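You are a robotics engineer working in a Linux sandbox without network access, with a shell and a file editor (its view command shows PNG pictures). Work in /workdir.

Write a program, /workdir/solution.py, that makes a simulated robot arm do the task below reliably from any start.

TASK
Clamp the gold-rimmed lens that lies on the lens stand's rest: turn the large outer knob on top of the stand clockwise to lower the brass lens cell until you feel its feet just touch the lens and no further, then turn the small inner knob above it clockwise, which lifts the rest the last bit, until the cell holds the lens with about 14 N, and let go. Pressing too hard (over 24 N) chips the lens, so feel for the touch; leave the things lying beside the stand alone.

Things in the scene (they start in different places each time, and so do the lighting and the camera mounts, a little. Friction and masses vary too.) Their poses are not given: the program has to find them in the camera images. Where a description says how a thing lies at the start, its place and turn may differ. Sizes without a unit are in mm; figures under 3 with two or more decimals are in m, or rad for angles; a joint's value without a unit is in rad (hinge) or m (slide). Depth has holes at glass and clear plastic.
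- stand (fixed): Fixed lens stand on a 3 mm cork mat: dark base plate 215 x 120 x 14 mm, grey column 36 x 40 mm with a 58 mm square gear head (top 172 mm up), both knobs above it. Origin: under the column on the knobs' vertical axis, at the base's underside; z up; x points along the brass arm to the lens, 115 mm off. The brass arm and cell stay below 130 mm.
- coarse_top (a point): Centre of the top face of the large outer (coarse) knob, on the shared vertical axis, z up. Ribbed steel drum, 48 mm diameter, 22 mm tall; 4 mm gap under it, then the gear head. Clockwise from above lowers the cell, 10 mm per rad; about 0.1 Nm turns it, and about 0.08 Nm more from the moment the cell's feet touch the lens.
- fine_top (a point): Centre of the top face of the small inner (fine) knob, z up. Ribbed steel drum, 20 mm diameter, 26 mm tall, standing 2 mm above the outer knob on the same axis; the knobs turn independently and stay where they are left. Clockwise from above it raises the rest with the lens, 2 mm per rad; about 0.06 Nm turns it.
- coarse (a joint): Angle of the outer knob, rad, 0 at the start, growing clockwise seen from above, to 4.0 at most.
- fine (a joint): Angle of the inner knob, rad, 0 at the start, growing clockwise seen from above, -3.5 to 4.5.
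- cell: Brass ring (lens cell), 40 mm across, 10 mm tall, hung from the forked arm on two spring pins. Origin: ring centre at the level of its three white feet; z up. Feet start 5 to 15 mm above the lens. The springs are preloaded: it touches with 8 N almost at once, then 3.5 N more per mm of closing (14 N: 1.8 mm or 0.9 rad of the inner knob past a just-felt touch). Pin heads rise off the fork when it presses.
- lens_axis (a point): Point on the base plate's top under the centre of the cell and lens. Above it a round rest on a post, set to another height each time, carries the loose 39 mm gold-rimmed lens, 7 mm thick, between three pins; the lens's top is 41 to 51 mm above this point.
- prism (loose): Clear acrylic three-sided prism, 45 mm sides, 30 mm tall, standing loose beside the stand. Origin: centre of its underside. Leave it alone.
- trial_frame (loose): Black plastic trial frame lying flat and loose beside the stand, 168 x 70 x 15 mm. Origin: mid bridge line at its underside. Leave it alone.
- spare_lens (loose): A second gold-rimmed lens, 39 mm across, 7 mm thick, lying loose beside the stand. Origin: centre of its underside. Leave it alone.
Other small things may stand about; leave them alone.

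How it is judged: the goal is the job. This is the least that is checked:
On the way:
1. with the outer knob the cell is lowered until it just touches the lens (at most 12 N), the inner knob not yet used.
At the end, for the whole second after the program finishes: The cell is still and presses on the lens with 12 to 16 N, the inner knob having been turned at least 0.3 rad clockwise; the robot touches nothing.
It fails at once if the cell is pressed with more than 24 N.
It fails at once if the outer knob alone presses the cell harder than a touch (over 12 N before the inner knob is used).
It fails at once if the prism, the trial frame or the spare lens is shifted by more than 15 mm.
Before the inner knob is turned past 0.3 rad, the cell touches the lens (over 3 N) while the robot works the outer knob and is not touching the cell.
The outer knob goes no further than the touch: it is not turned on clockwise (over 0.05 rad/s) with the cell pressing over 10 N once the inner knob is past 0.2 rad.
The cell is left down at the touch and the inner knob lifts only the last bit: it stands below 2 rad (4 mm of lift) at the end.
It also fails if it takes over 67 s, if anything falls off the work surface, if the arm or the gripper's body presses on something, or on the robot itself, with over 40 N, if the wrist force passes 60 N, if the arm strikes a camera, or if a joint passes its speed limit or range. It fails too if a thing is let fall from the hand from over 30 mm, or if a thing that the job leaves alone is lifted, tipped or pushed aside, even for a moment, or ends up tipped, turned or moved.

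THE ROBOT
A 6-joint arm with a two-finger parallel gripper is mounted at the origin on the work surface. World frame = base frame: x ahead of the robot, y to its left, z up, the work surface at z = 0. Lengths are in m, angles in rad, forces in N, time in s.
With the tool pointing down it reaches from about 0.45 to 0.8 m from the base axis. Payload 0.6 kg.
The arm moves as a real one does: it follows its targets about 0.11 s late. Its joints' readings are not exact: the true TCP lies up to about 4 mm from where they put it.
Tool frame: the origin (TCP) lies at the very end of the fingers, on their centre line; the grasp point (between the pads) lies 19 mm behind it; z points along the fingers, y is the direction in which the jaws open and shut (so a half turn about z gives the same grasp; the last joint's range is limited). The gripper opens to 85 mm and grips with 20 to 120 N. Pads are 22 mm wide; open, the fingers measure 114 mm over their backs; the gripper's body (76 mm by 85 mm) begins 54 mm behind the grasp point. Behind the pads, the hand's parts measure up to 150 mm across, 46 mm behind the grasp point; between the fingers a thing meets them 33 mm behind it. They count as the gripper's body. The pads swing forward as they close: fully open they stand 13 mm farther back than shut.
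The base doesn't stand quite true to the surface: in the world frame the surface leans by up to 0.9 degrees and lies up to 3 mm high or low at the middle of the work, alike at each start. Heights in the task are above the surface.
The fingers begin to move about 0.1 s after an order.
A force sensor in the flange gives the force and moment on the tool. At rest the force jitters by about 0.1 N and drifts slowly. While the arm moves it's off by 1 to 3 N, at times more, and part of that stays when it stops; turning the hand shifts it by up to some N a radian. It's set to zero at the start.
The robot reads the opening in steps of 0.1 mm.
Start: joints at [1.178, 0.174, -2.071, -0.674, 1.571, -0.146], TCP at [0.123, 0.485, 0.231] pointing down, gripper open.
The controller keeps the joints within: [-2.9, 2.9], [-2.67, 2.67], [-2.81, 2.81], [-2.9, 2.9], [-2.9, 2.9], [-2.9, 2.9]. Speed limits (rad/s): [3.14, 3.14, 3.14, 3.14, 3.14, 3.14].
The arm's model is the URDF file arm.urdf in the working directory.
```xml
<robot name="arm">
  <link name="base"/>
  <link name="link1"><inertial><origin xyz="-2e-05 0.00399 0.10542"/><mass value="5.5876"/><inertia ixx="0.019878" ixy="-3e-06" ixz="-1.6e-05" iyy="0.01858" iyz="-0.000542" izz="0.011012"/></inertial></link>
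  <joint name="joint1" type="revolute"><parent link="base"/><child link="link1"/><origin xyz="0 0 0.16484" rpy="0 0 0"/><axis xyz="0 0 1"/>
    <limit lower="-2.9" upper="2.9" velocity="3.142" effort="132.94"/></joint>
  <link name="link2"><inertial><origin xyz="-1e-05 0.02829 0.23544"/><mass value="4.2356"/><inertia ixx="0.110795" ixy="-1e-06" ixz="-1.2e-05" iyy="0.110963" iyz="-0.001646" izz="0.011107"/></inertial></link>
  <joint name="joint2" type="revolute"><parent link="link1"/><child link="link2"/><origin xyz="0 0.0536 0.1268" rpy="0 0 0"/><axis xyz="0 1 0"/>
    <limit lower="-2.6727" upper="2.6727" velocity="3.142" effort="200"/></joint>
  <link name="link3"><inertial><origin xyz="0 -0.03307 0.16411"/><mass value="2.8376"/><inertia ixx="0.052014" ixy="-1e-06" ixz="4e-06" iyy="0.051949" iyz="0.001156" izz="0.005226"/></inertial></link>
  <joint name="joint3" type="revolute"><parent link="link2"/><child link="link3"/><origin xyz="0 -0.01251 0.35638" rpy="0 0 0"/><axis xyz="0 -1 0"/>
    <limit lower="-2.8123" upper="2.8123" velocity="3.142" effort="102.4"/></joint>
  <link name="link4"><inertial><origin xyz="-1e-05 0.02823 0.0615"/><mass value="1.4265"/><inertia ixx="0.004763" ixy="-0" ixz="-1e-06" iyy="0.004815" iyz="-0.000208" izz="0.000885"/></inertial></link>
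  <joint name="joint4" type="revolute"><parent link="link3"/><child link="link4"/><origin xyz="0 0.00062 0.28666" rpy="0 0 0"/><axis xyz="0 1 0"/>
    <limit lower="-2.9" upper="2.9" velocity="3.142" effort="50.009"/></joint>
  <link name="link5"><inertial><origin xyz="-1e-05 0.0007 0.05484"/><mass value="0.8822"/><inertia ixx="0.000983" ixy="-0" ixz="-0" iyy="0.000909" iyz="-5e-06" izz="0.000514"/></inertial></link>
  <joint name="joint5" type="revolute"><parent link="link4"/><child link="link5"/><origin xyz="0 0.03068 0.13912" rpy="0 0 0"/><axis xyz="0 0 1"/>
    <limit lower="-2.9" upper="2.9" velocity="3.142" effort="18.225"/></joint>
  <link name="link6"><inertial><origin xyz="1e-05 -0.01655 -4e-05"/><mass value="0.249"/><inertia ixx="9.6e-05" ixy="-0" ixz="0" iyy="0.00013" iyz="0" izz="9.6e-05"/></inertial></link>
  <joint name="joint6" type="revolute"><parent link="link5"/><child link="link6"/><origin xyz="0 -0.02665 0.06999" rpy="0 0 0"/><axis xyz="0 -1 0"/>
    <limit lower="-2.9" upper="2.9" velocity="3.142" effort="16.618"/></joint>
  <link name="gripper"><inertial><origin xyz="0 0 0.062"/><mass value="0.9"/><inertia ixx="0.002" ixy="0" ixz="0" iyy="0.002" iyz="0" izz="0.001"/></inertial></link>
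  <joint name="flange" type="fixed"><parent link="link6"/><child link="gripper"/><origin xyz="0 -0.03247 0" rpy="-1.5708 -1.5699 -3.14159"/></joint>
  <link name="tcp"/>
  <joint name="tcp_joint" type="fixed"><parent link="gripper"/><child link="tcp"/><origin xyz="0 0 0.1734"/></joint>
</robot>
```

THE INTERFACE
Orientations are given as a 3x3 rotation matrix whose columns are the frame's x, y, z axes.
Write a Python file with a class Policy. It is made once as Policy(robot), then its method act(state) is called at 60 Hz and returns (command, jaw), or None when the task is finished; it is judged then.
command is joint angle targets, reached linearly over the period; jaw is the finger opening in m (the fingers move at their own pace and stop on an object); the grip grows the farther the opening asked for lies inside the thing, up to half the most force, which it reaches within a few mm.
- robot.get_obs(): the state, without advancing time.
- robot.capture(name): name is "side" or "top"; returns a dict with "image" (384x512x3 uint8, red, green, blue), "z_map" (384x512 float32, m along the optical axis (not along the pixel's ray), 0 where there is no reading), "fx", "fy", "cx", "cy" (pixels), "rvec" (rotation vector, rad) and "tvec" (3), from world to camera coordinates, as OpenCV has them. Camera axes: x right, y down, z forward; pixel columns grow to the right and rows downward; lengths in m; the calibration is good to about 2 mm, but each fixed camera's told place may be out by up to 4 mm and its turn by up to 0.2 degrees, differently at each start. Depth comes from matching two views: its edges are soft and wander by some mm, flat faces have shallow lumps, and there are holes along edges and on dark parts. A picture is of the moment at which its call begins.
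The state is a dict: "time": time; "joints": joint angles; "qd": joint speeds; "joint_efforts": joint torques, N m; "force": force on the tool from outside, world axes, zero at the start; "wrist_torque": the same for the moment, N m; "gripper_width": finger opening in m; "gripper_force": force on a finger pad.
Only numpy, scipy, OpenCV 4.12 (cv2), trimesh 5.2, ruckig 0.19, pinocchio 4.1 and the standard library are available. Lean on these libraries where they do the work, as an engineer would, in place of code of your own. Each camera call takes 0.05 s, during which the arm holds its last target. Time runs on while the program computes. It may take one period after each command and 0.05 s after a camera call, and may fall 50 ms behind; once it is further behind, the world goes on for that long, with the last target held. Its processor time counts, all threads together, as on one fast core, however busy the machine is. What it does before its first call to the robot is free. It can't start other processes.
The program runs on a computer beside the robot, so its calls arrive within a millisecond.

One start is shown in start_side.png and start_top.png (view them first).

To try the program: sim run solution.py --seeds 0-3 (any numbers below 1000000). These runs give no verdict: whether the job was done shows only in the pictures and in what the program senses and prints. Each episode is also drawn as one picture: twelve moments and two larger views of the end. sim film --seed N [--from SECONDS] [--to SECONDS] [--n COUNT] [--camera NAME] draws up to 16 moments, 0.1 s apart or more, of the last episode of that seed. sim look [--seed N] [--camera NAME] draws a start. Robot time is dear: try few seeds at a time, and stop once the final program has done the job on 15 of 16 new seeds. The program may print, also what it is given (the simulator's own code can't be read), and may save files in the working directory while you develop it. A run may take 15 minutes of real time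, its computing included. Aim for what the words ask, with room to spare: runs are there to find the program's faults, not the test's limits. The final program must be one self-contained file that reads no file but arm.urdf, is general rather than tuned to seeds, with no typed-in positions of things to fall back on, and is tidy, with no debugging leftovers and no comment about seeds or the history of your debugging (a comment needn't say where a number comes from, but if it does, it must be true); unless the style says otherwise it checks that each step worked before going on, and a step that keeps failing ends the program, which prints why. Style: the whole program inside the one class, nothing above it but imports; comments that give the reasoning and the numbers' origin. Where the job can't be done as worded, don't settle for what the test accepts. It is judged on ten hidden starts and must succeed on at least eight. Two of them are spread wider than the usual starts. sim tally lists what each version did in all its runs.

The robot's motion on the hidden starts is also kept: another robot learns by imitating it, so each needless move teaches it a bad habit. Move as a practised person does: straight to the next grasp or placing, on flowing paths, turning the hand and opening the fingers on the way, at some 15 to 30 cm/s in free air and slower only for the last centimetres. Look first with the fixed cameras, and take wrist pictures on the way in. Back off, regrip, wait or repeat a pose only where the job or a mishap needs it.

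View /workdir/start_side.png

View /workdir/start_top.png

```bash
cd /workdir; ls -la; sim --help; cat arm.urdf | head -50; nproc; python3 -c "import matplotlib; print(matplotlib.__version__)"
```

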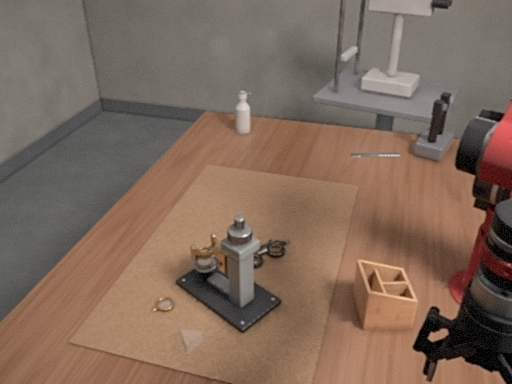

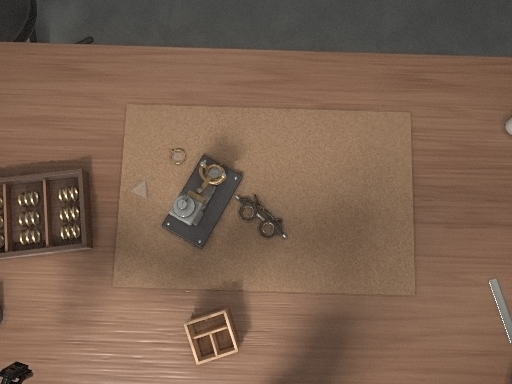

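```text
total 544
drwxr-xr-x  3 agent agent   4096 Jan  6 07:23 .
drwxr-xr-x 23 root  root    4096 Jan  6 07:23 ..
-rw-r--r--  1 agent agent   3061 Jan  1  1970 arm.urdf
drwxr-xr-x  2 agent agent   4096 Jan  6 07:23 pics
-rw-r--r--  1 agent agent 277398 Jan  1  1970 start_side.png
-rw-r--r--  1 agent agent 259430 Jan  1  1970 start_top.png
usage: sim [-h] {run,look,film,tally} ...

positional arguments:
  {run,look,film,tally}

options:
  -h, --help            show this help message and exit
<robot name="arm">
  <link name="base"/>
  <link name="link1"><inertial><origin xyz="-2e-05 0.00399 0.10542"/><mass value="5.5876"/><inertia ixx="0.019878" ixy="-3e-06" ixz="-1.6e-05" iyy="0.01858" iyz="-0.000542" izz="0.011012"/></inertial></link>
  <joint name="joint1" type="revolute"><parent link="base"/><child link="link1"/><origin xyz="0 0 0.16484" rpy="0 0 0"/><axis xyz="0 0 1"/>
    <limit lower="-2.9" upper="2.9" velocity="3.142" effort="132.94"/></joint>
  <link name="link2"><inertial><origin xyz="-1e-05 0.02829 0.23544"/><mass value="4.2356"/><inertia ixx="0.110795" ixy="-1e-06" ixz="-1.2e-05" iyy="0.110963" iyz="-0.001646" izz="0.011107"/></inertial></link>
  <joint name="joint2" type="revolute"><parent link="link1"/><child link="link2"/><origin xyz="0 0.0536 0.1268" rpy="0 0 0"/><axis xyz="0 1 0"/>
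    <limit lower="-2.6727" upper="2.6727" velocity="3.142" effort="200"/></joint>
  <link name="link3"><inertial><origin xyz="0 -0.03307 0.16411"/><mass value="2.8376"/><inertia ixx="0.052014" ixy="-1e-06" ixz="4e-06" iyy="0.051949" iyz="0.001156" izz="0.005226"/></inertial></link>
  <joint name="joint3" type="revolute"><parent link="link2"/><child link="link3"/><origin xyz="0 -0.01251 0.35638" rpy="0 0 0"/><axis xyz="0 -1 0"/>
    <limit lower="-2.8123" upper="2.8123" velocity="3.142" effort="102.4"/></joint>
  <link name="link4"><inertial><origin xyz="-1e-05 0.02823 0.0615"/><mass value="1.4265"/><inertia ixx="0.004763" ixy="-0" ixz="-1e-06" iyy="0.004815" iyz="-0.000208" izz="0.000885"/></inertial></link>
  <joint name="joint4" type="revolute"><parent link="link3"/><child link="link4"/><origin xyz="0 0.00062 0.28666" rpy="0 0 0"/><axis xyz="0 1 0"/>
    <limit lower="-2.9" upper="2.9" velocity="3.142" effort="50.009"/></joint>
  <link name="link5"><inertial><origin xyz="-1e-05 0.0007 0.05484"/><mass value="0.8822"/><inertia ixx="0.000983" ixy="-0" ixz="-0" iyy="0.000909" iyz="-5e-06" izz="0.000514"/></inertial></link>
  <joint name="joint5" type="revolute"><parent link="link4"/><child link="link5"/><origin xyz="0 0.03068 0.13912" rpy="0 0 0"/><axis xyz="0 0 1"/>
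    <limit lower="-2.9" upper="2.9" velocity="3.142" effort="18.225"/></joint>
  <link name="link6"><inertial><origin xyz="1e-05 -0.01655 -4e-05"/><mass value="0.249"/><inertia ixx="9.6e-05" ixy="-0" ixz="0" iyy="0.00013" iyz="0" izz="9.6e-05"/></inertial></link>
  <joint name="joint6" type="revolute"><parent link="link5"/><child link="link6"/><origin xyz="0 -0.02665 0.06999" rpy="0 0 0"/><axis xyz="0 -1 0"/>
    <limit lower="-2.9" upper="2.9" velocity="3.142" effort="16.618"/></joint>
  <link name="gripper"><inertial><origin xyz="0 0 0.062"/><mass value="0.9"/><inertia ixx="0.002" ixy="0" ixz="0" iyy="0.002" iyz="0" izz="0.001"/></inertial></link>
  <joint name="flange" type="fixed"><parent link="link6"/><child link="gripper"/><origin xyz="0 -0.03247 0" rpy="-1.5708 -1.5699 -3.14159"/></joint>
  <link name="tcp"/>
  <joint name="tcp_joint" type="fixed"><parent link="gripper"/><child link="tcp"/><origin xyz="0 0 0.1734"/></joint>
</robot>4
Traceback (most recent call last):
  File "<string>", line 1, in <module>
    import matplotlib; print(matplotlib.__version__)
    ^^^^^^^^^^^^^^^^^
ModuleNotFoundError: No module named 'matplotlib'
```

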